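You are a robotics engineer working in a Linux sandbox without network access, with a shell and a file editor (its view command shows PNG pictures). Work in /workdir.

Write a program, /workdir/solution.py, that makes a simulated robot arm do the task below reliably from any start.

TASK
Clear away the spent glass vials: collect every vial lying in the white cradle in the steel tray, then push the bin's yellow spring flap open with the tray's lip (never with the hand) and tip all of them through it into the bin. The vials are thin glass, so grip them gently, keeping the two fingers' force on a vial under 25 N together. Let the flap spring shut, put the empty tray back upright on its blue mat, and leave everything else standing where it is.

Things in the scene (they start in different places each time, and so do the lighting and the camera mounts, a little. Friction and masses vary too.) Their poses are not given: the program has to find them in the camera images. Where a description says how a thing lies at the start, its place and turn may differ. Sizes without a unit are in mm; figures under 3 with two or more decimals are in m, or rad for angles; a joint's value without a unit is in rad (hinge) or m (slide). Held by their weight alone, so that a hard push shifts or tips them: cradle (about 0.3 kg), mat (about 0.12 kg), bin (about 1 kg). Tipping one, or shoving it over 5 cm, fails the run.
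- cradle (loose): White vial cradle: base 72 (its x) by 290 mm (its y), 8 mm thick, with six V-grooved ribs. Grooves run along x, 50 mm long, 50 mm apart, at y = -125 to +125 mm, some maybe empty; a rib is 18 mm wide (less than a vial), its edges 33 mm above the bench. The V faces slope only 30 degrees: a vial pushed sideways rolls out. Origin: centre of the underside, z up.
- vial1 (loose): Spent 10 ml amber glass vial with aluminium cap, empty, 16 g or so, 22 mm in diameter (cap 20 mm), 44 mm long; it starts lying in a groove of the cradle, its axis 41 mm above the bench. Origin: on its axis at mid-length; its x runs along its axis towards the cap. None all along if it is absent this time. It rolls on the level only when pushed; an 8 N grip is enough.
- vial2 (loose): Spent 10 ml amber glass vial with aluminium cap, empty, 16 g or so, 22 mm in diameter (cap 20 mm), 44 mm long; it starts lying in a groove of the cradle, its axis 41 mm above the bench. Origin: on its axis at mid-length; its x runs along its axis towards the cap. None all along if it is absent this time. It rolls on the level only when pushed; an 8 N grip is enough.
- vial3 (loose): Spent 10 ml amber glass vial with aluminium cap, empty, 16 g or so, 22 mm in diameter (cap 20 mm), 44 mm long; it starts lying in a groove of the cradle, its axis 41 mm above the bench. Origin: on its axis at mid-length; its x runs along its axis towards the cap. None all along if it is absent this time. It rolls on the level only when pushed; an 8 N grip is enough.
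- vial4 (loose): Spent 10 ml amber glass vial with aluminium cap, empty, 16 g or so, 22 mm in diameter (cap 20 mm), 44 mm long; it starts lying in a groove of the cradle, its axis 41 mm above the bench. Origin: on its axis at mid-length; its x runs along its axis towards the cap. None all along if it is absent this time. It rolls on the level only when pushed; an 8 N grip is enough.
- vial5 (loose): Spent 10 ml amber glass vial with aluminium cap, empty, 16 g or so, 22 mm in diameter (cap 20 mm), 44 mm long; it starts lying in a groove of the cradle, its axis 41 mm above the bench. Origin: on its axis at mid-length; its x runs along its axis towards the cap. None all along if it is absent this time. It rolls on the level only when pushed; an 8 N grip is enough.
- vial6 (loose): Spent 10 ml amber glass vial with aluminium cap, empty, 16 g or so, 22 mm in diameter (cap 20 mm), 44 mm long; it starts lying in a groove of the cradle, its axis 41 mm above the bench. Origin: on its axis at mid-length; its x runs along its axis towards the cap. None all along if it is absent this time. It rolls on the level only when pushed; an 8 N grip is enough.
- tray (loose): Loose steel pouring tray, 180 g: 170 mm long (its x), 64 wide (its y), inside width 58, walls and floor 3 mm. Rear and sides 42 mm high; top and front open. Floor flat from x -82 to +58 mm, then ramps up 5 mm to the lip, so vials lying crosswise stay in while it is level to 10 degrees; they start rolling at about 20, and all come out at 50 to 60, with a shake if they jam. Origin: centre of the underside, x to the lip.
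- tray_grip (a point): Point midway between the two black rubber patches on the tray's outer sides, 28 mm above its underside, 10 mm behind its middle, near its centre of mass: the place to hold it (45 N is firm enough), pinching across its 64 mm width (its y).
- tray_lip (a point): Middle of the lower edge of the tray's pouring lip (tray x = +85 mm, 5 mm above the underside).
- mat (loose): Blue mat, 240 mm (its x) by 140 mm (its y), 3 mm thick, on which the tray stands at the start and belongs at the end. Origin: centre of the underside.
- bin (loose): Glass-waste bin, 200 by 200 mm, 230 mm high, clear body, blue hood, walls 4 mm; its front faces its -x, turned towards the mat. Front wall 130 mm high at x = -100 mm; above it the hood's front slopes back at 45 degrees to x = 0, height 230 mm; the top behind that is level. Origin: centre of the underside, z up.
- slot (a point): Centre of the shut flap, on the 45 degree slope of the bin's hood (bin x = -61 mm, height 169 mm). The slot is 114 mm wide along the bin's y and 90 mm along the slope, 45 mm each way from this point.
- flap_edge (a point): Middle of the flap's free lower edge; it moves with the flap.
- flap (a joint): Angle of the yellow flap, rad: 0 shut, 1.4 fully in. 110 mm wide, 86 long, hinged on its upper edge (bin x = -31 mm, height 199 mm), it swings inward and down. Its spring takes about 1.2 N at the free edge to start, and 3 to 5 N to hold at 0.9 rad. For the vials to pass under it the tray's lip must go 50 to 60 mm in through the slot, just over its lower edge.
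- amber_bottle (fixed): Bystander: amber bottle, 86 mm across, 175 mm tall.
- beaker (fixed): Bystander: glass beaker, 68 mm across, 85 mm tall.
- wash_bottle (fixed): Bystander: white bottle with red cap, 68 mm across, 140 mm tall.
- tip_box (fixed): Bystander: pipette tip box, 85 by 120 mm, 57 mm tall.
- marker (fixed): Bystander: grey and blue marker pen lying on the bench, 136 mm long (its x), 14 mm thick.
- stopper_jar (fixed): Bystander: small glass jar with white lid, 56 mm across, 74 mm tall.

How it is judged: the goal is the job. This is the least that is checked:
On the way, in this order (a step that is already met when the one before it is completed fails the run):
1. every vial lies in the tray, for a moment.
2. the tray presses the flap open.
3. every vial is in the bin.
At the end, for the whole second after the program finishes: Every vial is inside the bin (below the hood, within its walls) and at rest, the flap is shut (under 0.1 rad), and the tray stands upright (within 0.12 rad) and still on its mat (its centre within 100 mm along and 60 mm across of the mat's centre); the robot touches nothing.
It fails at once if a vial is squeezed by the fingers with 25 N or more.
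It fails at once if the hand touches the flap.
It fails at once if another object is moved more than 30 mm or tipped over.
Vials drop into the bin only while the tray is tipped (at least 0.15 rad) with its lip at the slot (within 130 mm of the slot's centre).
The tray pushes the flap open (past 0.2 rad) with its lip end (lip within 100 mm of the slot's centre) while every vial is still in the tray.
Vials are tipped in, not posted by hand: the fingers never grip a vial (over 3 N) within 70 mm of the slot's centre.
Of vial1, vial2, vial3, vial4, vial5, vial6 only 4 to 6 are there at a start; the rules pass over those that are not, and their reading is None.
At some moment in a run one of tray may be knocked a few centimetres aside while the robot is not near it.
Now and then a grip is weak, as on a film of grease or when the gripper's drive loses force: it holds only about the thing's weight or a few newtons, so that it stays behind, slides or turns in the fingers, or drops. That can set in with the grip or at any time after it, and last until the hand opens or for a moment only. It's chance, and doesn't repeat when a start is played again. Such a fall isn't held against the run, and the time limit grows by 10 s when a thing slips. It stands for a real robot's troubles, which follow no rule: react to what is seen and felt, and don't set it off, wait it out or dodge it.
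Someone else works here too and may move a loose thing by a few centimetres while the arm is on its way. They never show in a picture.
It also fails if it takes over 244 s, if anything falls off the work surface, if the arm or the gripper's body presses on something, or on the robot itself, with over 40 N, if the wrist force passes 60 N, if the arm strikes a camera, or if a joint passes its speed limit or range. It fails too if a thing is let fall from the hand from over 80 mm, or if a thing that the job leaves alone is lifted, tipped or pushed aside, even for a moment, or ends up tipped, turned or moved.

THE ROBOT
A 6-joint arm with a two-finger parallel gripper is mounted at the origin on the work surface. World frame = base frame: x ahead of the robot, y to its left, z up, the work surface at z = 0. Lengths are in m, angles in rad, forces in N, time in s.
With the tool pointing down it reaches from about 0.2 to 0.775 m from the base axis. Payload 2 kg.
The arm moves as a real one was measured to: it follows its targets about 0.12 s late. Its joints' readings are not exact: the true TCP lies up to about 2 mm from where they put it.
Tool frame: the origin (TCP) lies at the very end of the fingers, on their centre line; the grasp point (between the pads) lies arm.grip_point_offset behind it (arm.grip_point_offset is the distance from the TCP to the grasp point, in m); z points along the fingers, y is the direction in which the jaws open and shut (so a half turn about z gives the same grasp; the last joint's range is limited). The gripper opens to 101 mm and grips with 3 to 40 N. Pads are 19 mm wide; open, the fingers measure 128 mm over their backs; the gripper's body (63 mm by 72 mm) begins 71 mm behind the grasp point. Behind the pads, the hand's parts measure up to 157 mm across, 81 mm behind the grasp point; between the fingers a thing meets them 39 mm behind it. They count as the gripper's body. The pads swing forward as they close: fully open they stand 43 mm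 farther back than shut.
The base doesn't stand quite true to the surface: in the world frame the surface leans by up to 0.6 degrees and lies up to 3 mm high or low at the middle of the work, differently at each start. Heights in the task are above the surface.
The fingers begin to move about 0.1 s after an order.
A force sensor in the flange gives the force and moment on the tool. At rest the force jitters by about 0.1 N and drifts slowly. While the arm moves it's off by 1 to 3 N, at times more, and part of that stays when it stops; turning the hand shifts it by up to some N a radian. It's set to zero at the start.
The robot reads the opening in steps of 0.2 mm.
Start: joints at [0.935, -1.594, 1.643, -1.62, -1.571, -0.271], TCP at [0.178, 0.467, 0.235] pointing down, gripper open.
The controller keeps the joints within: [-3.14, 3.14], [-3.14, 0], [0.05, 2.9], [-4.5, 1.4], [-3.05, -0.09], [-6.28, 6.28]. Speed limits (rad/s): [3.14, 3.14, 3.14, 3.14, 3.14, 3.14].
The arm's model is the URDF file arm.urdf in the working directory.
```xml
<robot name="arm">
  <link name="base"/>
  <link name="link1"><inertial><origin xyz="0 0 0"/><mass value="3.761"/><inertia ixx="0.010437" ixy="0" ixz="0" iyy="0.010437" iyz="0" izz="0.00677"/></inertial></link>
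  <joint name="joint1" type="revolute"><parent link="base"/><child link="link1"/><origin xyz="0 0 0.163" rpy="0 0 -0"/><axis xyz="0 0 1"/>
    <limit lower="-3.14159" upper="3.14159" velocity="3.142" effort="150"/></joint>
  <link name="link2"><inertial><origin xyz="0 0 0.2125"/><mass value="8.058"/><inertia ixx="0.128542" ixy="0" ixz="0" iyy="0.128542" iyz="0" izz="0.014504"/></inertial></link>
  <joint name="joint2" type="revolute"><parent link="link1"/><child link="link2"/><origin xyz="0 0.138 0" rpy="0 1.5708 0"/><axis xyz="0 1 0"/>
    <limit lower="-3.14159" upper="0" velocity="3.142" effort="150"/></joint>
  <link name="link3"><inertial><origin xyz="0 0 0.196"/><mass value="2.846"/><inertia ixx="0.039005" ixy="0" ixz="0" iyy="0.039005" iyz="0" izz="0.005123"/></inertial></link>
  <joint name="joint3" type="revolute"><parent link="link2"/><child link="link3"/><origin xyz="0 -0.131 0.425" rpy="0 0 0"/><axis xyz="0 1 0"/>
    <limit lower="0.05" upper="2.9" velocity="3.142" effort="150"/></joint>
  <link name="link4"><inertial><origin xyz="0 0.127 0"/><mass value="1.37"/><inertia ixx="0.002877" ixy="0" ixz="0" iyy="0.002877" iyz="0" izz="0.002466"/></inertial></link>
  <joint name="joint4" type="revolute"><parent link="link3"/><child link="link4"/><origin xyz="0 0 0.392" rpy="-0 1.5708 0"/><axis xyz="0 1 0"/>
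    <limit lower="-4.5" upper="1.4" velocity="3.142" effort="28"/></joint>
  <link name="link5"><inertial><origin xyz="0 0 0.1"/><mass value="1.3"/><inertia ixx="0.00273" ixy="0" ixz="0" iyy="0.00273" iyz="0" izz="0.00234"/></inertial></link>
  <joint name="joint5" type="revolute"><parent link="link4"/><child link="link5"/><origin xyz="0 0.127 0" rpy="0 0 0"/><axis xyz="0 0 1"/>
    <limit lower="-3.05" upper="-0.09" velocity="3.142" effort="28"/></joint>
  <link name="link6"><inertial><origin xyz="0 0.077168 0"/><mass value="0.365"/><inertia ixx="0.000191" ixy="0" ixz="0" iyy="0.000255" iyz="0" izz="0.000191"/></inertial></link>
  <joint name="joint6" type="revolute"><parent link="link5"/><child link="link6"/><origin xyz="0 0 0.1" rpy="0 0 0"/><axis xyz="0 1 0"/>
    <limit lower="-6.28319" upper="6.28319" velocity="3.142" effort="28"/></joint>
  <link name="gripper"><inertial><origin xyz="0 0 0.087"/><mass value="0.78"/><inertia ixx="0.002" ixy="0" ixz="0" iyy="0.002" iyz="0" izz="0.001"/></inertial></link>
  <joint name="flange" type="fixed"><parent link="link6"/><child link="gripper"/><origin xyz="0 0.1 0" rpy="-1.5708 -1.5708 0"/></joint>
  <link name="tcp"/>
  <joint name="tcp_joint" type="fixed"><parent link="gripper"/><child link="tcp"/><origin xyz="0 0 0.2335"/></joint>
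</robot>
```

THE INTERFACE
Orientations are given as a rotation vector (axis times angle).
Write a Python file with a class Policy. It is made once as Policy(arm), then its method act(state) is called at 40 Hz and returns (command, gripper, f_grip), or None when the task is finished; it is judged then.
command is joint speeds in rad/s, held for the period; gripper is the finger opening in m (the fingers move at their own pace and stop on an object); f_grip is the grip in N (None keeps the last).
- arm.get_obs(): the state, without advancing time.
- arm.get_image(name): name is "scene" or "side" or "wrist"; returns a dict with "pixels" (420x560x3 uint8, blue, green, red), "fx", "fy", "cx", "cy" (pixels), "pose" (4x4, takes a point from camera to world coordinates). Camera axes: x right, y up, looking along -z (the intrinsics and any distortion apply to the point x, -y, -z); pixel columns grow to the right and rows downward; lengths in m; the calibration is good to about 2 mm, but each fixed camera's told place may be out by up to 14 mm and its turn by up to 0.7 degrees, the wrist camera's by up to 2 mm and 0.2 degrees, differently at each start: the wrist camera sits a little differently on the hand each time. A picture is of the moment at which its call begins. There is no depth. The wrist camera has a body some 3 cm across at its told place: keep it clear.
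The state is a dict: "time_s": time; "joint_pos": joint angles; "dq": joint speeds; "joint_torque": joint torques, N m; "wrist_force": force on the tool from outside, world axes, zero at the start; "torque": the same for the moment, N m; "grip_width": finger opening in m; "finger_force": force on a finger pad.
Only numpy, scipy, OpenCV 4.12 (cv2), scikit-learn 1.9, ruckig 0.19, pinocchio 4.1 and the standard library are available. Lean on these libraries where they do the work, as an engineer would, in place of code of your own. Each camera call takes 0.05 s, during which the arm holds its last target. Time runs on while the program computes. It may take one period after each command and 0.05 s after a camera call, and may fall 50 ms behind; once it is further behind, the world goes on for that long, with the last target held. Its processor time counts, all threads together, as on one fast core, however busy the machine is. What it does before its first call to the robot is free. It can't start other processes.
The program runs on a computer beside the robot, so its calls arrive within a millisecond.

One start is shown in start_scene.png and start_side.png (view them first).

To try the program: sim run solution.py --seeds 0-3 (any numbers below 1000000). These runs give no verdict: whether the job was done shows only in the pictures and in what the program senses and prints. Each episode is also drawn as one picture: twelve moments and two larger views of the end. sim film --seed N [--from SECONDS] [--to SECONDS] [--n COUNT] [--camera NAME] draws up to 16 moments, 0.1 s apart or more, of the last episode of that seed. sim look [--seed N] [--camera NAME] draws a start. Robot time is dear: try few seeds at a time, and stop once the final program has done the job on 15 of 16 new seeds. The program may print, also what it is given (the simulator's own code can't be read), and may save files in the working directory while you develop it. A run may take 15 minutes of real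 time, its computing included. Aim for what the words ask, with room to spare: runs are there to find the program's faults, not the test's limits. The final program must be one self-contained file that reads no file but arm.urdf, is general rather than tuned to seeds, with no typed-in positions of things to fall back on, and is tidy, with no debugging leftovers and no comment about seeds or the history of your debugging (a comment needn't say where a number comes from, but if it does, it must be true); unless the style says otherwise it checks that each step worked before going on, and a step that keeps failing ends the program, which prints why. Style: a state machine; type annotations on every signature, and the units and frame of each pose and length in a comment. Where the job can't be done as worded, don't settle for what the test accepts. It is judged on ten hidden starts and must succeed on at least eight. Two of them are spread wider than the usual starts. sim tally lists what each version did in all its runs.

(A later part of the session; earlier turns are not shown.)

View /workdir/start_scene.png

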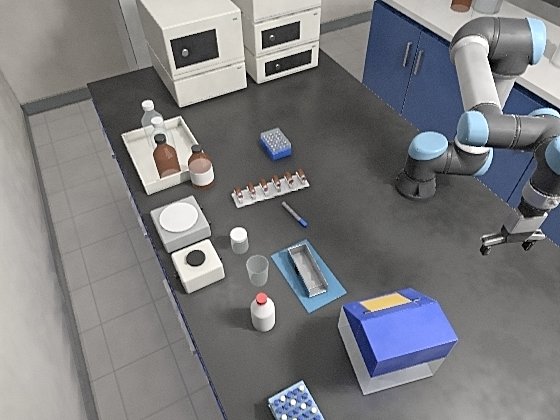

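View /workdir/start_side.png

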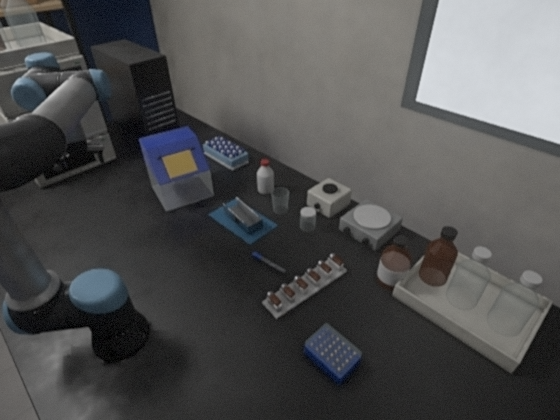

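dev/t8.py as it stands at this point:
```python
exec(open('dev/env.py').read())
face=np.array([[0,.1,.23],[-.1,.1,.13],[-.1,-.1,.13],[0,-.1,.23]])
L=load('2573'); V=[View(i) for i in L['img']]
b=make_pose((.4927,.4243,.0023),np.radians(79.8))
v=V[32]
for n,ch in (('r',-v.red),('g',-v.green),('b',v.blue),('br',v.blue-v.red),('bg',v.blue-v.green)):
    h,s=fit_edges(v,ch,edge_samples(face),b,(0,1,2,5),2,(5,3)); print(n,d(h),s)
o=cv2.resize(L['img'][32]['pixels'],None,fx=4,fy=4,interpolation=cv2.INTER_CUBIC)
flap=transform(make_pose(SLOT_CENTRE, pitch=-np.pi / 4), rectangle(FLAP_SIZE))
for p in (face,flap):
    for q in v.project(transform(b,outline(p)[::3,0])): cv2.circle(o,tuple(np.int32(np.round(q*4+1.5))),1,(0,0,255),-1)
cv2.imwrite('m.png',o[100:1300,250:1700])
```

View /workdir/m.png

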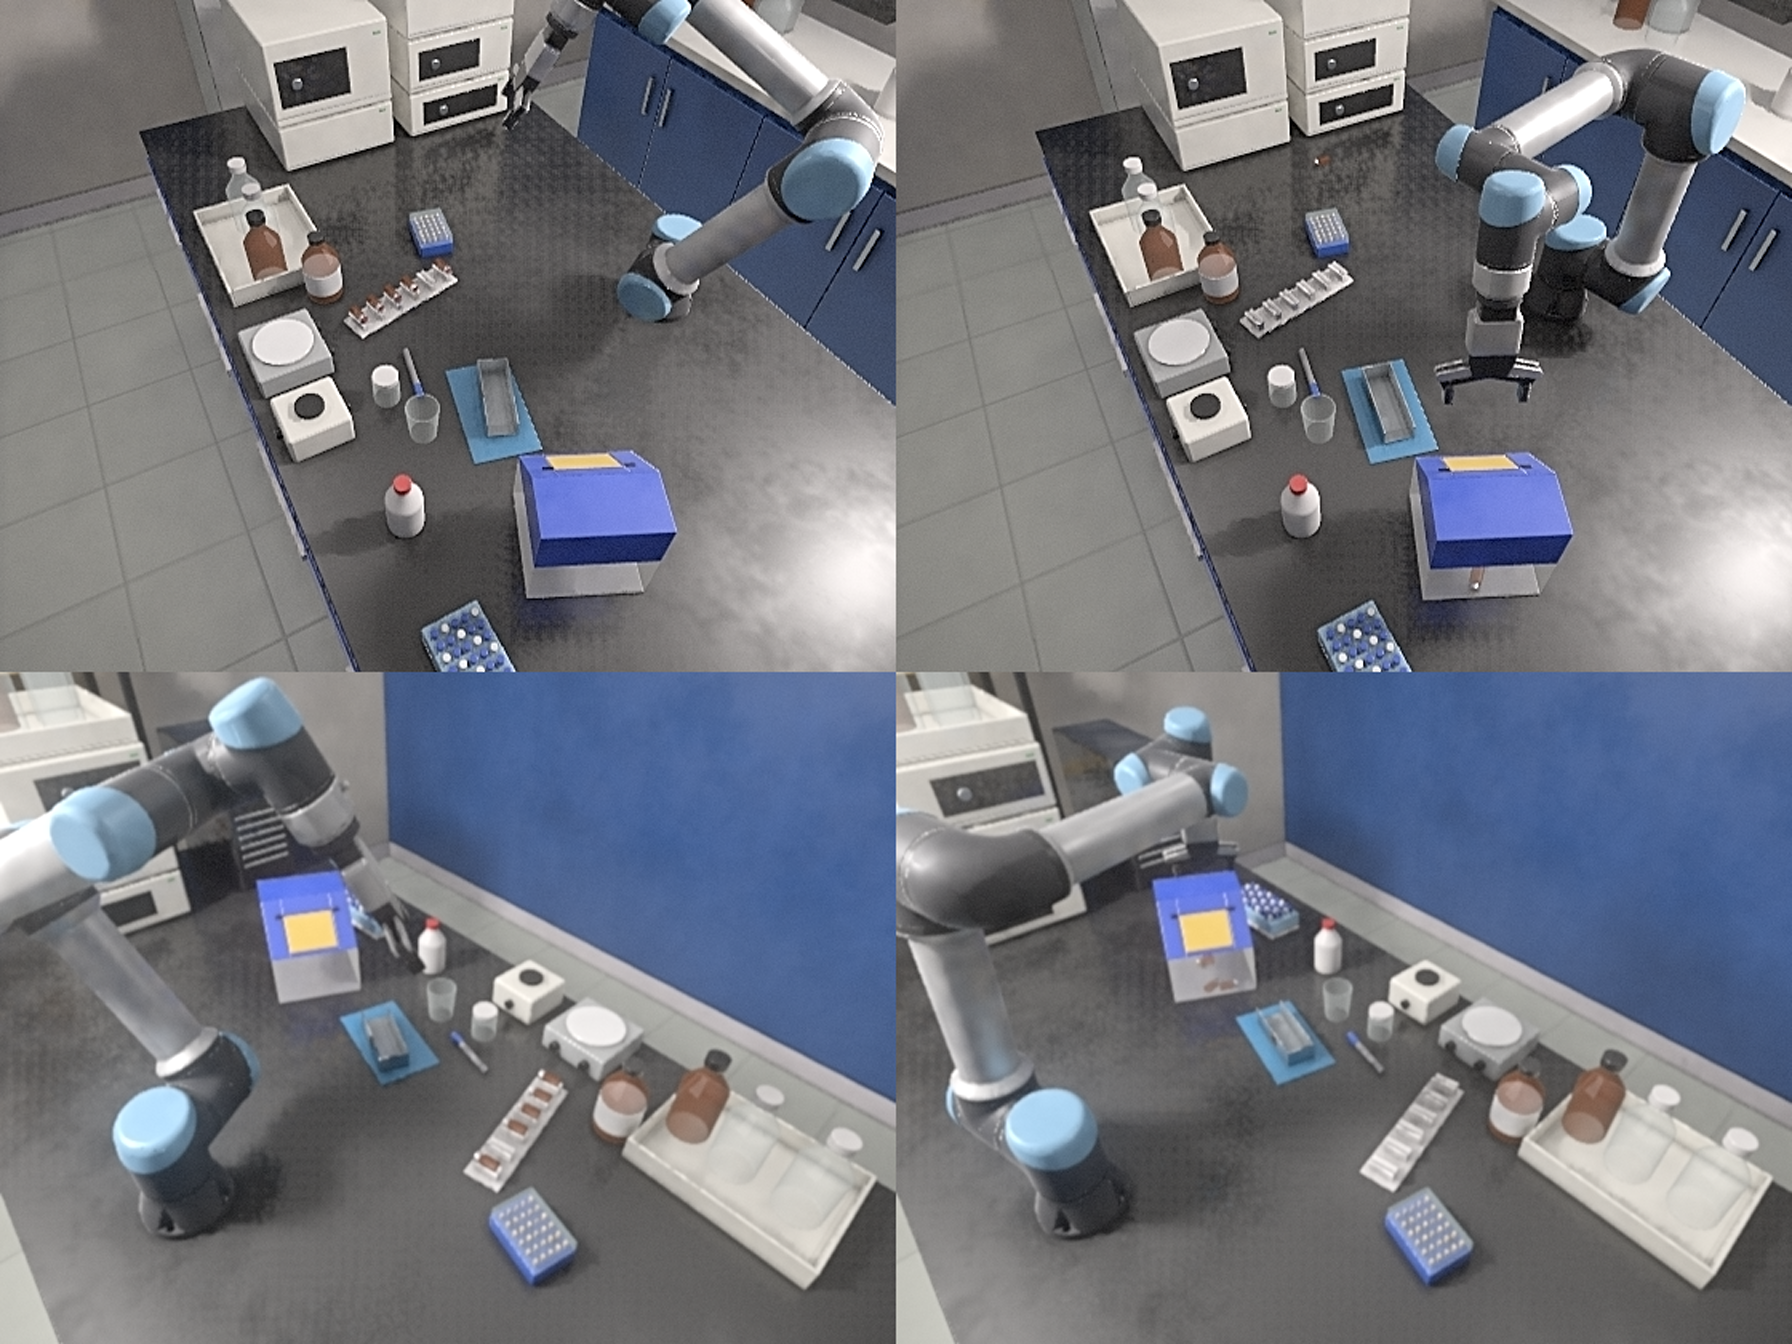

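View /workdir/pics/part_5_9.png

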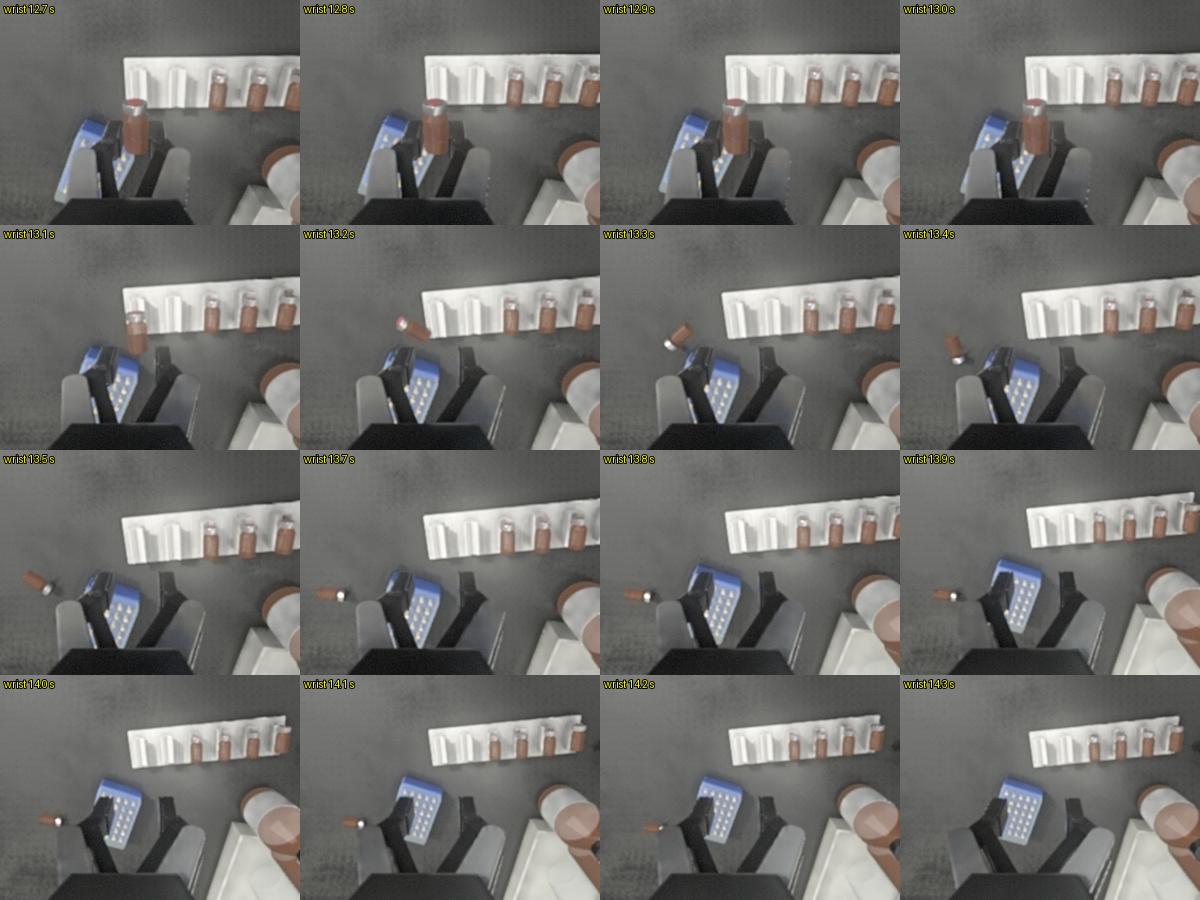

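```bash
cd /workdir && ls dev data; tail -60 dev/probe2.py; sim run --help
```

```text
data:
p1_s6.pkl
r_0768.pkl
r_0768.txt
r_2367a.pkl
r_2367a.txt
r_2381a.pkl
r_2381a.txt
r_2391a.pkl
r_2391a.txt
r_2399a.pkl
r_2399a.txt
r_2418a.pkl
r_2418a.txt
r_2427a.pkl
r_2427a.txt
r_2427b.pkl
r_2427b.txt
r_2435a.pkl
r_2435a.txt
r_2454a.pkl
r_2454a.txt
r_2469a.pkl
r_2469a.txt
r_2509a.pkl
r_2509a.txt
r_2539a.pkl
r_2539a.txt
r_2539b.pkl
r_2539b.txt
r_2547a.pkl
r_2547a.txt
r_2556a.pkl
r_2556a.txt
r_2561a.pkl
r_2561a.txt
r_2573.pkl
r_2573.txt
r_2620a.pkl
r_2620a.txt
r_4390.pkl
r_4390.txt
r_9457.pkl
r_9457.txt

dev:
a_head.py
b_vision.py
build.sh
c_robot.py
d_policy.py
dbg.py
dbg1.py
dem.py
dem1.py
dem2.py
dem3.py
dem_a0.8.png
dem_a0.95.png
dem_b0.8.png
dem_b0.95.png
dem_c0.8.png
dem_c0.95.png
dem_d0.8.png
dem_d0.95.png
dem_deep.png
dem_deep0.75.png
dem_deep0.95.png
dem_deep1.3.png
dem_direct.5.png
dem_direct.8.png
dem_direct.png
dem_directfast.png
dem_e0.8.png
dem_e0.95.png
dem_early.png
dem_early0.75.png
dem_early0.95.png
dem_early1.3.png
dem_f0.8.png
dem_f0.95.png
dem_g0.8.png
dem_g0.95.png
dem_h0.8.png
dem_h0.95.png
dem_late0.75.png
dem_late0.95.png
dem_late1.3.png
dem_lin0.75.png
dem_lin0.95.png
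dem_lin1.3.png
dem_low.png
dem_lowup.png
dem_mid.png
dem_mid2.png
dem_mid3.png
dem_mid4.png
dem_mid5.png
dem_mid6.png
dem_mid7.png
dem_piv55.png
dem_seed0.png
dem_seed1.png
dem_shallowdeep.png
dem_steep.png
dem_steepdeep.png
env.py
f.py
inj1.py
p2.py
probe0.py
probe1.py
probe2.py
show.py
t0.py
t1.py
t10.py
t11.py
t2.py
t3.py
t4.py
t5.py
t6.py
t7.py
t8.py
t9.py
v.py
z_log.py
        yield from robot.settle()
        self.check_hold()
        yield from robot.grip(0.09, TRAY_FORCE)
        yield from robot.rise(0.2)
        return State.DONE


# ---- development logging
import pickle as _pk
np.set_printoptions(precision=4, suppress=True, linewidth=200)
_L = {'img': [], 'tr': [], 't': 0.0, 'log': []}
def log(*a):
    def f(x):
        if isinstance(x, np.ndarray) and x.shape == (4, 4): return f"{x[:3,3]}@{np.degrees(yaw_of(x)):.1f}"
        if isinstance(x, (float, np.floating)): return f"{x:.4f}"
        return str(x)
    s = f"{_L['t']:.1f} #{len(_L['img'])-1} " + ' '.join(map(f, a))
    _L['log'].append(s)
    if a[0] in ('==!',): print(s)
_look = Robot.look
def _lk(self, name='wrist'):
    im = self.arm.get_image(name); _L['img'].append(dict(im, name=name, t=_L['t'])); return View(im)
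Robot.look = _lk
_act = Policy.act
def _a(self, st):
    _L['t'] = st['time_s']; _L['tr'].append(dict(st, tcp=self.robot.tcp, op=self.robot.opening))
    try: r = _act(self, st)
    except Exception:
        import traceback; traceback.print_exc(); r = None
    if r is None:
        k = f"{int(abs(_L['img'][1]['pose'][0,3])*1e7)%10000:04d}"
        _pk.dump(_L, open(f'/workdir/data/r_{k}.pkl', 'wb')); open(f'/workdir/data/r_{k}.txt', 'w').write('\n'.join(_L['log'])+'\n'); print('saved', k)
    return r
Policy.act = _a
_sv=Policy.survey
def _s(self):
    yield from _sv(self); return State.LOCATE_BIN
Policy.survey=_s
def _of(self):
    robot=self.robot; lip=self.held@make_pose(TRAY_LIP); ready=self.bin@lip_at_slot(0,-.035)
    yield from robot.move(at_height(robot.tcp @ self.held, ready[2, 3]), 0.2, held=self.held)
    yield from robot.move(ready @ inverse(make_pose(TRAY_LIP)), 0.2, 1.2, held=self.held)
    def F():
        f=[]
        yield from robot.wait(.25)
        for _ in range(8):
            yield np.zeros(6); f.append(robot.state['wrist_force'])
        return self.bin[:3,:3].T@np.mean(f,0)
    f0=yield from F(); robot.look('scene')
    for s in (0.0,.02,.03,.04,.05,.057,.04,.02,-.02):
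        yield from robot.move(self.bin@lip_at_slot(0,s),.04,held=lip)
        f=yield from F(); print(s,np.round(f-f0,1))
    robot.look('scene')
    yield from robot.move(self.bin@make_pose((-.115,0,.1)),.1,held=lip)
    yield from robot.move(self.bin@make_pose((-.115,0,.04)),.1,held=lip)
    f0=yield from F(); fs=[]
    yield from robot.move(self.bin@make_pose((-.085,0,.04)),.02,held=lip,watch=lambda: fs.append((self.bin[:3,:3].T@robot.force-f0)[0]))
    print(np.round(fs[::4],1))
    return State.DONE
Policy.open_flap=_of
usage: sim run [-h] [--seeds SEEDS] [--film] program

positional arguments:
  program

options:
  -h, --help     show this help message and exit
  --seeds SEEDS
  --film
```

```bash
cd /workdir && cat > dev/injA.py <<'E'
# experiment: collect the vials, press the flap, but do not pour
def _np(self):
    return State.RETURN_TRAY
    yield
Policy.pour=_np
_rt=Policy.return_tray
def _rt2(self):
    yield from _rt(self); return State.DONE
Policy.return_tray=_rt2
E
cat dev/dbg.py dev/injA.py > dev/dbgA.py; sim run dev/dbgA.py --seeds 2; sim tally | tail -3
```

```text
seed 2: ran (109.98 s, 0.88 s of it while the program computed)
  peaks (forces smoothed over 0.04 s; joint_speed as a share of its limit): {'wrist_N': 14.47, 'joint_speed': 0.73}; upsets: ['tray knocked at 45.7 s']
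  printed:
    [  5.4 s] 5 vials loose, 0 in the tray, 0 poured
    [ 11.6 s] PICK_VIAL failed: the grip has gone weak
    [ 18.6 s] 5 vials loose, 0 in the tray, 0 poured
    [ 89.8 s] 0 vials loose, 5 in the tray, 0 poured
    saved 2399b
seed 2 drawn, picture: /workdir/pics/film_31_2.png
1 run
version 9, dev/dbg1.py: 2 runs, on seeds 8-9; peak wrist force 77 N, highest fall 106 mm, largest shift of a thing to be left alone 0 mm
version 10, dev/dbgA.py: 1 runs, on seeds 2; peak wrist force 14 N, highest fall 4 mm, largest shift of a thing to be left alone 0 mm
The program as it stands hasn't run.
```

```bash
cd /workdir && ls -la --time-style=full-iso data/r_{0768,2573,4390,9457}.txt; for k in 0768 2573 4390 9457; do echo "--- $k"; tail -22 data/r_$k.txt; done; cat dev/dem.py; cat dev/dem3.py
```

View /workdir/pics/film_8_0.png

```text
-rw-r--r-- 1 agent agent 1137 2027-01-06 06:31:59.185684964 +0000 data/r_0768.txt
-rw-r--r-- 1 agent agent 1193 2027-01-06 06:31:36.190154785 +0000 data/r_2573.txt
-rw-r--r-- 1 agent agent 1351 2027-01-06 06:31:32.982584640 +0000 data/r_4390.txt
-rw-r--r-- 1 agent agent 1131 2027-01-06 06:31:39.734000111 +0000 data/r_9457.txt
--- 0768
4.8 #5 blob [ 0.3418 -0.2873  0.041 ] 1.1053
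4.8 #5 blob [ 0.4308 -0.3323  0.041 ] 1.1251
4.8 #5 blob [ 0.4768 -0.3523  0.041 ] 1.1396
4.8 #5 blob [ 0.5234 -0.3708  0.041 ] 1.2102
4.8 #5 blob [ 0.343  -0.2855  0.041 ] 1.0907
4.8 #5 blob [ 0.4323 -0.3299  0.041 ] 1.1222
4.8 #5 blob [ 0.4783 -0.3495  0.041 ] 1.1192
4.8 #5 blob [ 0.5247 -0.3681  0.041 ] 1.1245
4.8 #5 blob [ 0.5704 -0.393   0.041 ] 1.1688
6.4 #6 mat [ 0.538  -0.0861 -0.0022]@82.9 1.0000
6.4 #6 tray [ 0.5234 -0.0902  0.0008]@-96.3 0.9850 0.7218
6.4 #6 == LOCATE_BIN
8.5 #7 bin [0.5272 0.4031 0.0009]@75.6 0.9250
8.5 #8 == GRASP_TRAY
11.8 #9 tray [ 0.5236 -0.0891  0.0008]@-96.4 0.9800 0.5955
11.8 #9 load 0.0000 0 -0.0820
14.5 #9 grip 0.0634 45.7869
14.5 #10 hold [-0.0002  0.0014  0.0006] [-0.0001 -0.2928  0.4615] 0.4950 [-0.5494  0.1586  2.4853] 0.0634 45.7869
14.5 #10 load 0.0000 0 -0.0820
15.3 #11 hold [0.0017 0.0005 0.0002] [-0.011  -1.492   2.1082] 0.1900 [-0.3336 -0.2345 -2.2673] 0.0636 12.5618
15.3 #11 load 0.0000 0 -0.0820
15.3 #11 == OPEN_FLAP
--- 2573
4.8 #5 blob [ 0.4882 -0.3134  0.041 ] -1.2301
4.8 #5 blob [ 0.5363 -0.2988  0.041 ] -1.2047
4.8 #5 blob [ 0.5824 -0.2787  0.041 ] -1.2162
4.8 #5 blob [ 0.676  -0.2421  0.041 ] -1.1608
4.8 #5 blob [ 0.4396 -0.326   0.041 ] -1.2264
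4.8 #5 blob [ 0.4871 -0.3094  0.041 ] -1.1993
4.8 #5 blob [ 0.5352 -0.2949  0.041 ] -1.1801
4.8 #5 blob [ 0.5814 -0.2752  0.041 ] -1.1819
4.8 #5 blob [ 0.6762 -0.2382  0.041 ] -1.1232
6.4 #6 mat [ 0.5192 -0.0419  0.0004]@92.0 1.0000
6.4 #6 tray [ 0.5046 -0.0569  0.0034]@88.6 1.0000 0.4789
6.4 #6 == LOCATE_BIN
8.3 #7 bin [0.4927 0.4244 0.0025]@79.7 0.9417
8.3 #8 == GRASP_TRAY
10.9 #9 tray [ 0.5053 -0.0574  0.0034]@88.6 1.0000 0.6386
10.9 #9 load 0.0000 0 -0.0820
13.6 #9 grip 0.0634 42.9059
13.6 #10 hold [-0.0005 -0.0004 -0.0005] [-0.0009  0.7197 -0.4025] 0.6050 [-7.7937  4.861   7.3886] 0.0634 42.9059
13.6 #10 load 0.0000 0 -0.0820
14.3 #11 hold [-0.0002 -0.0003 -0.0005] [-0.0009  0.5844 -0.3531] 0.6350 [-7.8887  5.2753 -1.1384] 0.0634 44.5637
14.3 #11 load 0.0000 0 -0.0820
14.3 #11 == OPEN_FLAP
--- 4390
4.8 #5 blob [ 0.553  -0.1857  0.041 ] 1.3762
4.8 #5 blob [ 0.6019 -0.1975  0.041 ] 1.3789
4.8 #5 blob [ 0.653 -0.206  0.041] 1.4132
4.8 #5 blob [ 0.4048 -0.1562  0.041 ] 1.3589
4.8 #5 blob [ 0.4536 -0.1693  0.041 ] 1.3881
4.8 #5 blob [ 0.5041 -0.1738  0.041 ] 1.3794
4.8 #5 blob [ 0.5534 -0.1835  0.041 ] 1.3872
4.8 #5 blob [ 0.6024 -0.1949  0.041 ] 1.3787
4.8 #5 blob [ 0.6537 -0.2033  0.041 ] 1.3794
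6.8 #6 mat [0.5688 0.1255 0.004 ]@89.5 1.0000
6.8 #6 tray [0.5686 0.1192 0.007 ]@104.5 1.0000 0.7048
6.8 #6 == LOCATE_BIN
8.4 #7 bin [0.4585 0.4278 0.0086]@80.1 0.8500
8.4 #8 == GRASP_TRAY
10.7 #9 tray [0.5681 0.1204 0.007 ]@104.3 0.9650 0.6058
10.7 #9 load 0.0000 0 -0.0820
13.4 #9 grip 0.0634 44.3944
13.4 #10 hold [-0.0007  0.0016 -0.    ] [0.0003 0.1618 0.0242] 0.5000 [  1.9452 -14.0825   0.193 ] 0.0634 44.3944
13.4 #10 load 0.0000 0 -0.0820
14.1 #11 hold [-0.0007  0.0016  0.0001] [0.0007 0.0893 0.0197] 0.5000 [  1.3448 -13.5586  -6.3211] 0.0634 44.6491
14.1 #11 load 0.0000 0 -0.0820
14.1 #11 == OPEN_FLAP
--- 9457
4.8 #5 blob [ 0.3316 -0.3523  0.041 ] 1.3372
4.8 #5 blob [ 0.3802 -0.36    0.041 ] 1.3390
4.8 #5 blob [ 0.4793 -0.3765  0.041 ] 1.4034
4.8 #5 blob [ 0.5283 -0.3857  0.041 ] 1.4164
4.8 #5 blob [ 0.332  -0.3489  0.041 ] 1.3857
4.8 #5 blob [ 0.3808 -0.357   0.041 ] 1.3822
4.8 #5 blob [ 0.4797 -0.3729  0.041 ] 1.3735
4.8 #5 blob [ 0.5287 -0.382   0.041 ] 1.3985
4.8 #5 blob [ 0.5794 -0.389   0.041 ] 1.4611
6.4 #6 mat [ 0.4608 -0.0064 -0.0007]@89.1 1.0000
6.4 #6 tray [ 0.4584 -0.0203  0.0023]@-89.0 1.0000 0.6854
6.4 #6 == LOCATE_BIN
8.4 #7 bin [0.5396 0.3572 0.0047]@82.9 0.8667
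8.4 #8 == GRASP_TRAY
12.0 #9 tray [ 0.461  -0.0198  0.0023]@-89.2 0.9250 0.5782
12.0 #9 load 0.0000 0 -0.0820
14.7 #9 grip 0.0634 44.9214
14.7 #10 hold [-0.0011  0.0015  0.0007] [0.0016 0.5563 0.5406] 0.4650 [0.7523 1.3324 3.7017] 0.0634 44.9214
14.7 #10 load 0.0000 0 -0.0820
15.5 #11 hold [-0.0006  0.0015  0.0006] [0.0022 0.4238 0.4327] 0.4550 [ 0.2506  1.2451 -1.8433] 0.0634 44.6618
15.5 #11 load 0.0000 0 -0.0820
15.5 #11 == OPEN_FLAP
import numpy as np, cv2
from multiprocessing import Pool
E=np.array([-92.8,137.2])*1e-3; H=np.array([-31,199])*1e-3; R=.011; M=.016; I=.7*M*R*R; TH=.0015
def W(th,s,c=0,up=0,fw=0):
    t=np.radians(th); p=E+s*1e-3*np.array([np.cos(t),-np.sin(t)])+c*1e-3*np.array([np.sin(t),np.cos(t)])+[fw*1e-3,up*1e-3]; return np.r_[p,t]
def track(wps,dt,T):
    out=[];p=wps[0][0]
    for q,d in wps[1:]:
        u=np.arange(1,int(d/dt)+1)/int(d/dt); u=u*u*(3-2*u); out.append(p+u[:,None]*(q-p)); p=q
    o=np.vstack(out); n=int(T/dt)+2
    return np.vstack([o,np.repeat(o[-1:],max(0,n-len(o)),0)])[:n]
def cx(a): return a[...,0]+1j*a[...,1]
def flapreq(P):
    o=P[...,0]+1j*P[...,1]; d=np.exp(-1j*P[...,2]); best=np.zeros(o.shape); lev=np.ones(o.shape)
    for z in (.005,.008,.042):
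        r=o+1j*z*d-cx(H); l=np.abs(r); a=np.angle(r/np.exp(-.75j*np.pi))+np.arcsin(np.minimum(TH/l,1))
        if z==.042:
            over=l>.086; w=(cx(H)-o)/d  # tip rides on wall top
            tip=(w.real+np.sqrt(np.maximum(.086**2-(w.imag-.042)**2,0))+.042j)*d+o-cx(H)
            a=np.where(over,np.angle(tip/np.exp(-.75j*np.pi))+.017,a); l=np.minimum(l,.086)
        m=a>best; best=np.where(m,a,best); lev=np.where(m,l,lev)
    return best,lev
def simulate(wps,seed=0,B=24,frames=None):
    rng=np.random.default_rng(seed); dt=2e-4; T=sum(d for _,d in wps[1:])+.01
    P=track(wps,dt,T); req,lev=flapreq(P)
    mu=np.linspace(.3,1.0,B)[:,None]; nv=6-np.arange(B)%3//2*1-(np.arange(B)%6==5)
    err=(rng.normal(0,.0012,B)+1j*rng.normal(0,.0012,B))
    xb=np.zeros(B); vb=np.zeros(B); kf=rng.uniform(.1,.2,B); fb=rng.uniform(.26,.36,B); ms=rng.uniform(.3,.7,B); Nmax=np.zeros(B); xmax=np.zeros(B); Tmax=np.zeros(B)
    x0=-.071+.0222*np.arange(6)+np.zeros((B,1)); x0[np.arange(B),nv-1]+=.016; x0[:,:4]+=rng.uniform(0,.0001,(B,4))
    o=cx(P[0])+err[:,None]; d=np.exp(-1j*P[0,2]); p=o+(x0-.085+.014j)*d
    p[np.arange(6)>=nv[:,None]]=np.nan; p=np.where(np.isnan(p),-1j*(1+np.arange(6)),p)
    v=np.zeros((B,6),complex); w=np.zeros((B,6)); phi=np.zeros(B); pd=np.zeros(B); K=3000.;C=3.;KT=2000.
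    ii,jj=np.triu_indices(6,1); S=np.zeros((15,6)); S[np.arange(15),ii]=1; S[np.arange(15),jj]=-1
    sv=np.zeros((B,15)); ss=np.zeros((4,B,6)); A=np.array([-.167+.003j,-.027+.003j,-.167+.003j])[:,None,None]; Bq=np.array([-.027+.003j,.008j,-.167+.042j])[:,None,None]
    def force(pen,vrel,n,spin,s):
        on=pen>0; vn=(vrel/n); N=np.maximum(K*pen-C*vn.real,0)*on; vt=vn.imag-spin
        s+=vt*dt*KT; lim=mu*N; np.clip(s,-lim,lim,out=s); f=-np.clip(s+.5*vt,-lim,lim); return (N+1j*f)*n,f,N
    snaps=[]; out=np.zeros((B,6),bool)
    for k in range(len(P)-2):
        o=cx(P[k])+err[:,None]; d=np.exp(-1j*P[k,2]); vo=(cx(P[k+1])-cx(P[k]))/dt; om=-(P[k+1,2]-P[k,2])/dt
        a=np.empty((4,B,6),complex); b=np.empty((4,B,6),complex); a[:3]=o+A*d; b[:3]=o+Bq*d
        fd=np.exp(1j*(phi-.75*np.pi))[:,None]; Hh=cx(H)+xb[:,None]; a[3]=Hh; b[3]=Hh+.086*fd
        u=np.clip(((p-a)/(b-a)).real,0,1); q=a+u*(b-a); r=p-q; l=np.abs(r); n=r/l; pen=R-l; pen[3]+=TH
        vs=vo+1j*om*(q-o); vs[3]=vb[:,None]+1j*pd[:,None]*(q[3]-Hh)
        F,f,N=force(pen,v-vs,n,w*R,ss); tq=-(f*R).sum(0)-(N.sum(0)*.0002*np.tanh(w*2)); Ft=F.sum(0)
        tf=-((np.conj(q[3]-Hh)*F[3]).imag).sum(1); Fb=-F[3].sum(1)
        pt=o+np.array([.005j,.042j])*d; loc=(pt-Hh)/fd; pen=loc.imag+TH; vr=(vo+1j*om*(pt-o)-vb[:,None]-1j*pd[:,None]*(pt-Hh))/fd
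        Nf=np.maximum(5000*pen+5*vr.imag,0)*(pen>0)*(loc.real<.086); Ff=Nf*(1j+.25*np.tanh(vr.real*300))*fd
        tip=Hh+.086*fd; lt=(tip-o)/d; pn=.042+TH-lt.imag; Nt=5000*pn*(pn>0)*(pn<.004)*(lt.real<0)*(loc.real[:,1:]>=.086); Ff=np.hstack([Ff,Nt*1j*d]); pt=np.hstack([pt,tip])
        tf+=(np.conj(pt-Hh)*Ff).imag.sum(1); Fb+=Ff.sum(1)
        sl=(cx(E)+xb-o[:,0])/d; pn=sl.imag-np.interp(sl.real,[-.027,0],[0,.005]); vr=(vo+1j*om*sl*d-vb)/d
        Ns=np.maximum(4000*pn-30*vr.imag,0)*(pn>0)*(sl.real<0); Fs=Ns*(-1j+ms*np.tanh(vr.real*300))*d; Fb+=Fs; Nmax=np.maximum(Nmax,Ns)
        G=o[:,0]+(-.095+.028j)*d; Tmax=np.maximum(Tmax,np.abs((np.conj(pt-G[:,None])*Ff).imag.sum(1)+(np.conj(cx(E)+xb-G)*Fs).imag))
        vb+=dt*Fb.real; lim=dt*fb*(9.81-Fb.imag); vb-=np.clip(vb,-lim,lim); xb=xb+dt*vb; xmax=np.maximum(xmax,np.abs(xb))
        r=p[:,ii]-p[:,jj]; l=np.abs(r)+1e-9; F,f,N=force(2*R-l,v[:,ii]-v[:,jj],r/l,(w[:,ii]+w[:,jj])*R,sv)
        Ft+=F@S; tq+=-(f*R)@np.abs(S)
        live=p.imag>.04
        v=(v+dt*(Ft/M-9.81j))*live; w+=dt*tq/I; p=p+dt*v
        p=np.where(live,p,p.real-1j*(1+np.arange(6)))
        pd+=dt*(tf-.1-kf*phi-.008*pd-20*np.minimum(phi,0))/1e-4; phi=phi+dt*pd
        if k%int(.1/dt)==0: snaps.append((p.copy(),phi.copy(),P[k],err-0*xb,xb))
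    left=(p.imag>.04).sum(1); spilt=((p.imag<.04)&(p.real<-.096)).sum(1)
    Fn=(.1+.37*req)/lev*(req>0); Fx=Fn*np.cos(req-np.pi/4)
    return left,spilt,(xmax,xb,Nmax,Tmax),P,snaps,req
def picture(snaps,b,path,every=3):
    ims=[]
    for p,phi,P,err,xb in snaps[::every][:24]:
        im=np.full((260,300,3),255,np.uint8); f=lambda z:(int((z.real+.22)*1200),int((.27-z.imag)*1200))
        p=p-xb[b]; o=cx(P)+err[b]-xb[b]; d=np.exp(-1j*P[2])
        cv2.polylines(im,[np.array([f(o+z*d) for z in (-.167+.042j,-.167+.003j,-.027+.003j,.008j,.042j)])],True,(90,90,90))
        cv2.line(im,f(cx(H)),f(cx(H)+.086*np.exp(1j*(phi[b]-.75*np.pi))),(0,180,220),3); cv2.polylines(im,[np.array([f(z) for z in (-.1,-.1+.13j,cx(E))])],False,(200,0,0),2)
        for z in p[b]: cv2.circle(im,f(z),13,(0,60,160),1)
        ims.append(im)
    while len(ims)%6: ims.append(ims[0]*0)
    cv2.imwrite(path,np.vstack([np.hstack(ims[i:i+6]) for i in range(0,len(ims),6)]))
def job(a):
    n,w=a; left,spilt,Fx,P,snaps,req=simulate(w); th=np.degrees(P[:,2])
    picture(snaps,12,f'dev/dem_{n}.png',2)
    xm,xb,N,T=Fx
    return f"{n:10s} left {''.join(map(str,left))} spilt {spilt.sum()} slide mean {xm.mean()*1e3:.0f} max {xm.max()*1e3:.0f} end {xb.mean()*1e3:.0f} sill {N.mean():.1f}/{N.max():.1f} torque {T.mean():.2f}/{T.max():.2f}"
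def run(paths):
    with Pool(4) as p:
        for r in p.imap(job,paths.items()): print(r,flush=True)
from dem2 import *
if __name__=='__main__':
  paths={}
  for T in (.95,.8):
    paths[f'a{T}']=P([(15,30,2),(40,60,2),(52,60,3)],T,(-6,31,3))
    paths[f'b{T}']=P([(22,30,2),(42,60,2),(52,60,3)],T,(-6,31,3))
    paths[f'c{T}']=P([(15,33,3),(45,60,3),(52,60,4)],T,(-6,33,3))
    paths[f'd{T}']=P([(15,33,3),(52,60,3)],T,(-6,33,3))
    paths[f'e{T}']=P([(15,33,5),(45,60,5),(52,60,5)],T,(-6,33,5))
    paths[f'f{T}']=P([(15,33,3),(45,60,3),(52,60,4)],T*52/58,(0,33,3))
    paths[f'g{T}']=P([(15,33,3),(42,60,3),(45,60,4)],T*51/58,(-6,33,3))
    paths[f'h{T}']=P([(20,33,3),(55,56,3),(58,56,4)],T*64/58,(-6,33,3))
  run(paths)
```

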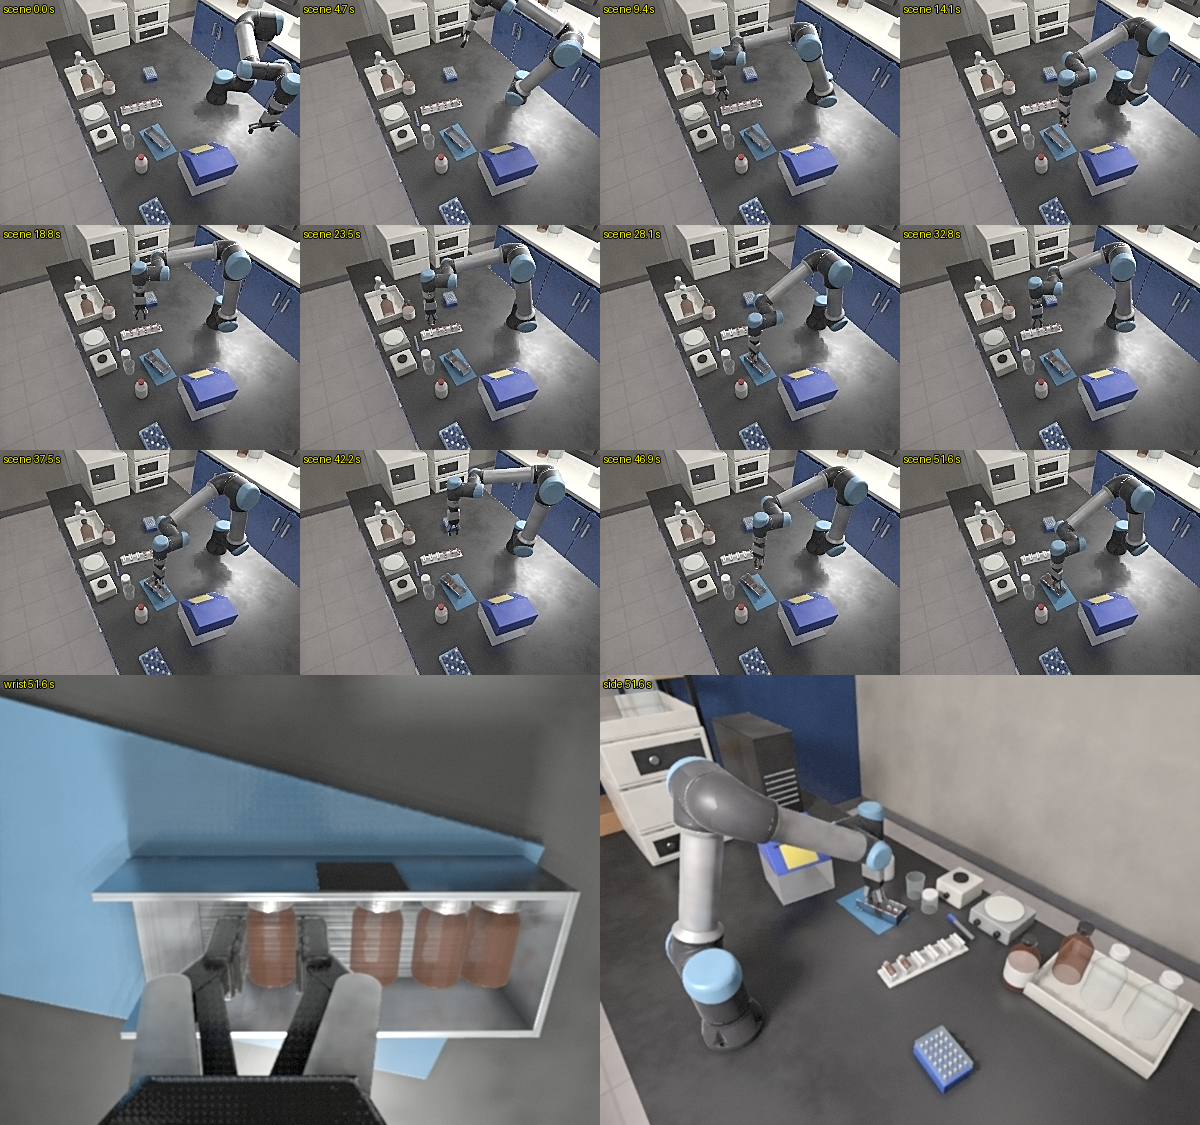

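View /workdir/pics/film_8_1.png

View /workdir/pics/film_6_0.png

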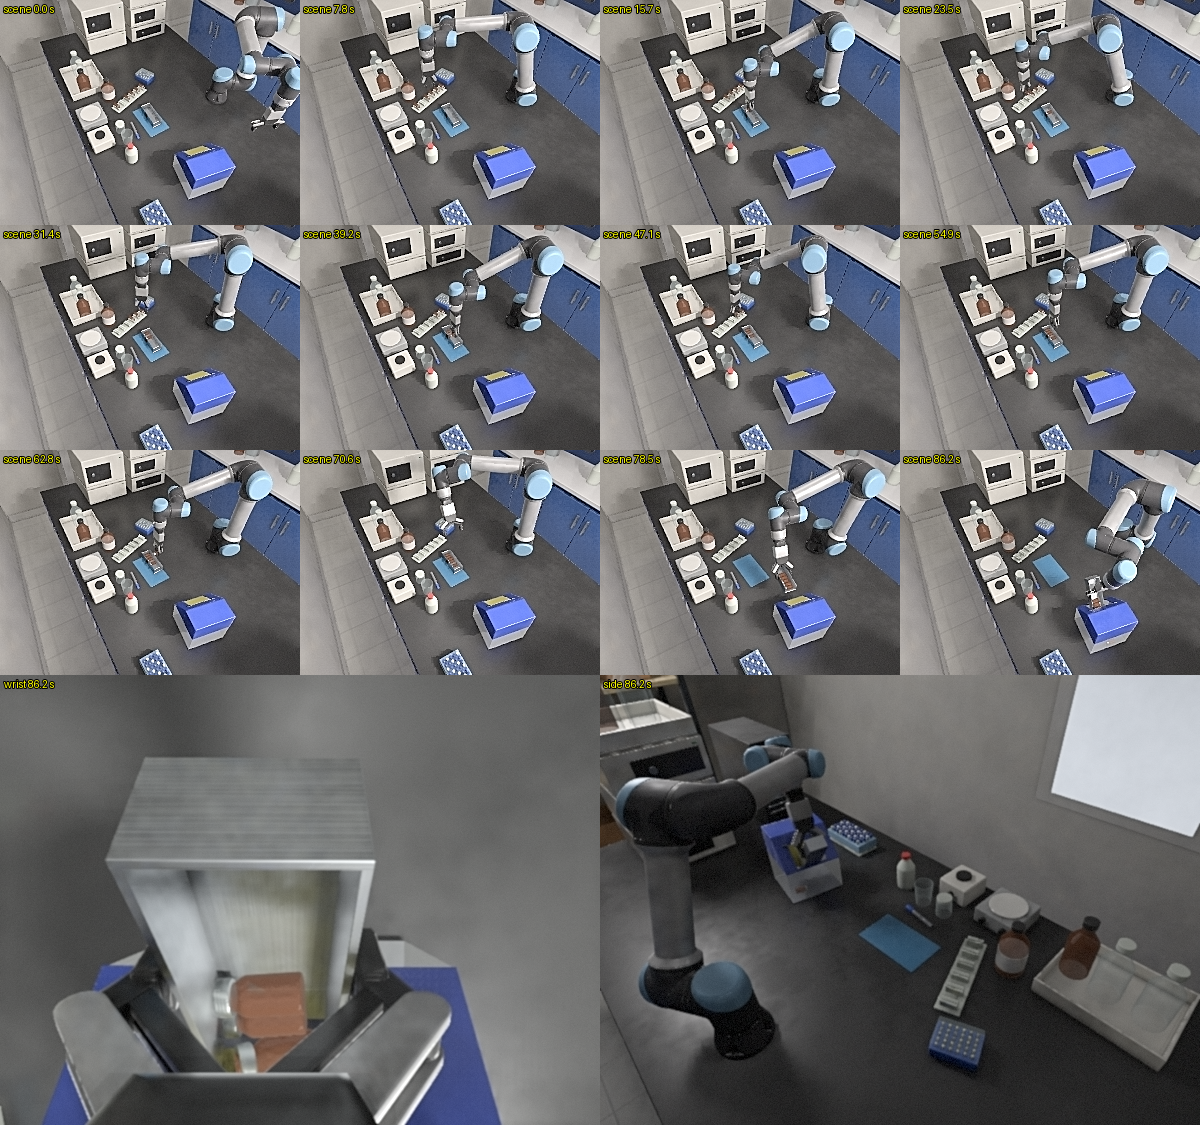

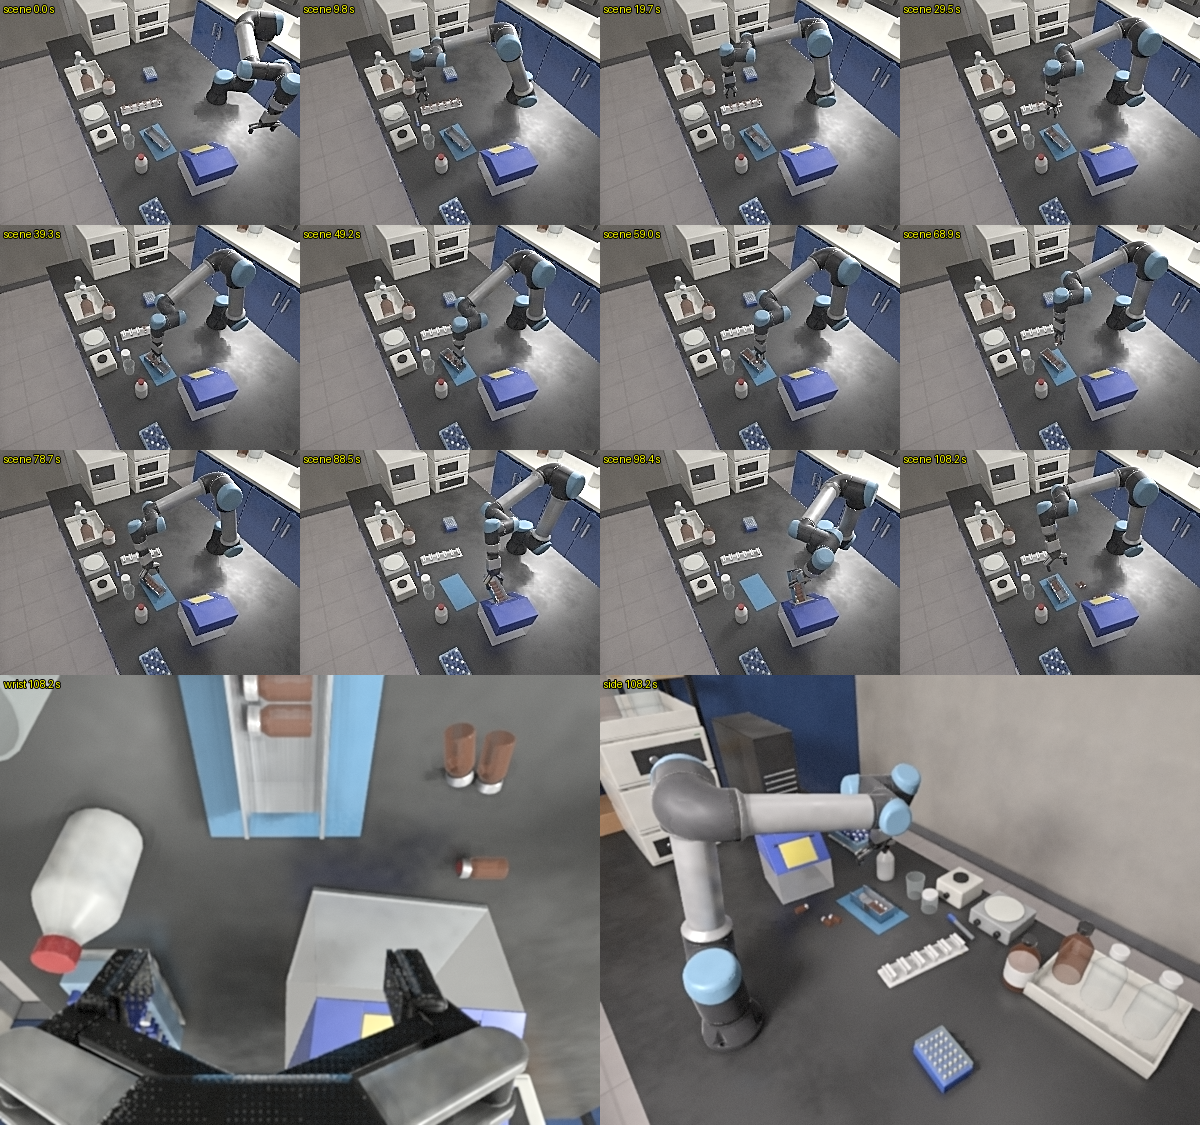

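```bash
cd /workdir && cat dev/dem2.py | head -30; nproc; python3 - <<'E'
exec(open('dev/env.py').read())
L=load('2427b')
im=L['img'][0]; tcp=L['tr'][0]['tcp']; print(inverse(tcp)@np.array(im['pose']))
for s in L['tr']:
    if 40.5<s['time_s']<40.9: print(round(s['time_s'],3),s['tcp'][:3,3],s['grip_width'])
E
grep -n "grip_point_offset" -r dev/probe0.py data/*.txt | head -3; sed -n '/OPEN_FLAP\|open_flap/,$p' data/r_2427b.txt | head -30
```

```text
import dem
from dem import *
def track(wps,dt,T):
    out=[];p=np.array(wps[0][0],float)
    for q,d in wps[1:]:
        n=int(d/dt); t=np.arange(1,n+1)/n; vel=np.minimum(1,np.minimum(t,1-t+1e-9)*d/min(.25,d/2)); u=np.cumsum(vel); u/=u[-1]
        K=np.vstack([p,np.atleast_2d(q)]).astype(float); x=(K[:,0]-K[0,0])/(K[-1,0]-K[0,0]) if len(K)>2 else [0,1]
        out.append(np.stack([np.interp(u,x,K[:,i]) for i in range(3)],1)); p=K[-1]
    o=np.vstack(out); n=int(T/dt)+2; o=np.vstack([o,np.repeat(o[-1:],max(0,n-len(o)),0)])[:n]
    from scipy.ndimage import gaussian_filter1d
    o=gaussian_filter1d(o,.025/dt,axis=0,mode='nearest')
    t=np.radians(o[:,0]); z=cx(E)+(o[:,1]+1j*o[:,2])*1e-3*np.exp(-1j*t); return np.stack([z.real,z.imag,t],1)
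dem.track=track
def P(K,T,st=(-6,33,3)): return [((st[0],5,3),0),(st,1.2),(K,T),(K[-1],1.0)]
if __name__=='__main__':
  paths={}
  for T in (1.3,.95,.75):
    paths[f'lin{T}']=P([(20,45,1),(52,60,1)],T)
    paths[f'late{T}']=P([(15,35,1),(38,62,1),(52,62,1)],T)
    paths[f'early{T}']=P([(10,40,1),(25,60,1),(52,62,1)],T)
    paths[f'deep{T}']=P([(10,40,1),(32,72,1),(48,66,1)],T)
  run(paths)
4
[[ 0.0008  0.915   0.4034  0.0924]
 [ 1.     -0.0007 -0.0005  0.0136]
 [-0.0002  0.4034 -0.915  -0.173 ]
 [ 0.      0.      0.      1.    ]]
40.508 [ 0.5591 -0.2283  0.15  ] 0.021400000000000002
40.533 [ 0.5568 -0.2208  0.15  ] 0.021400000000000002
40.558 [ 0.5546 -0.2134  0.15  ] 0.021400000000000002
40.583 [ 0.5523 -0.206   0.15  ] 0.021400000000000002
40.608 [ 0.5501 -0.1986  0.15  ] 0.021400000000000002
40.633 [ 0.5479 -0.1911  0.15  ] 0.021400000000000002
40.658 [ 0.5456 -0.1837  0.15  ] 0.021400000000000002
40.683 [ 0.5434 -0.1763  0.15  ] 0.021400000000000002
40.708 [ 0.5412 -0.1688  0.15  ] 0.021400000000000002
40.733 [ 0.5389 -0.1614  0.15  ] 0.0234
40.758 [ 0.5367 -0.154   0.15  ] 0.0264
40.783 [ 0.5367 -0.154   0.15  ] 0.0296
40.808 [ 0.5367 -0.154   0.15  ] 0.0316
40.833 [ 0.5367 -0.154   0.15  ] 0.032
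40.858 [ 0.5367 -0.154   0.15  ] 0.032
40.883 [ 0.5367 -0.154   0.15  ] 0.034
dev/probe0.py:6:        print([a for a in dir(arm) if not a.startswith('_')], arm.grip_point_offset)
142.3 #69 == open_flap
144.5 #70 track_tray [-0.0007  0.     -0.0026] [-0.   1.6  0. ] 0.3529
144.5 #70 track_tray [-0.0007  0.     -0.0019] [0.  1.3 0. ] 0.3382
144.5 #71 track_hood [0.5275 0.4241 0.0008]@65.5 0.7872
146.2 #72 track_tray [-0.0003  0.     -0.0007] [-0.   0.5  0. ] 0.3333
146.2 #72 track_tray [0.0012 0.     0.0002] [-0.  -0.5  0. ] 0.3971
146.2 #72 == pour
146.2 #73 track_hood [0.5275 0.4239 0.0008]@65.7 0.7915
148.2 #74 track_tray [ 0.0005 -0.     -0.0003] [ 0.  -0.7  0. ] 0.4314
148.2 #74 track_tray [ 0.0005 -0.     -0.0002] [-0.  -0.8  0. ] 0.4265
148.2 #75 track_hood [0.5287 0.4251 0.0008]@65.1 0.8043
148.2 #75 tray_is_empty True 
148.2 #75 == return_tray
153.6 #75 == survey
160.5 #79 locate_mat [0.5184 0.09   0.0004]@76.2 1.0000
160.5 #79 locate_tray [0.5196 0.089  0.0034]@76.5 1.0000
160.5 #79 tray_load 0 -0.0820 
160.5 #79 !! 0 vials loose, 0 in the tray, 4 poured
160.5 #79 == verify
162.4 #80 locate_bin [0.5309 0.4171 0.001 ]@64.8 1.0000
162.4 #81 track_hood [0.5293 0.4268 0.001 ]@65.6 0.7830
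162.4 #81 !! finished: 4 vials poured of 5 found; flap shut, tray on its mat
```

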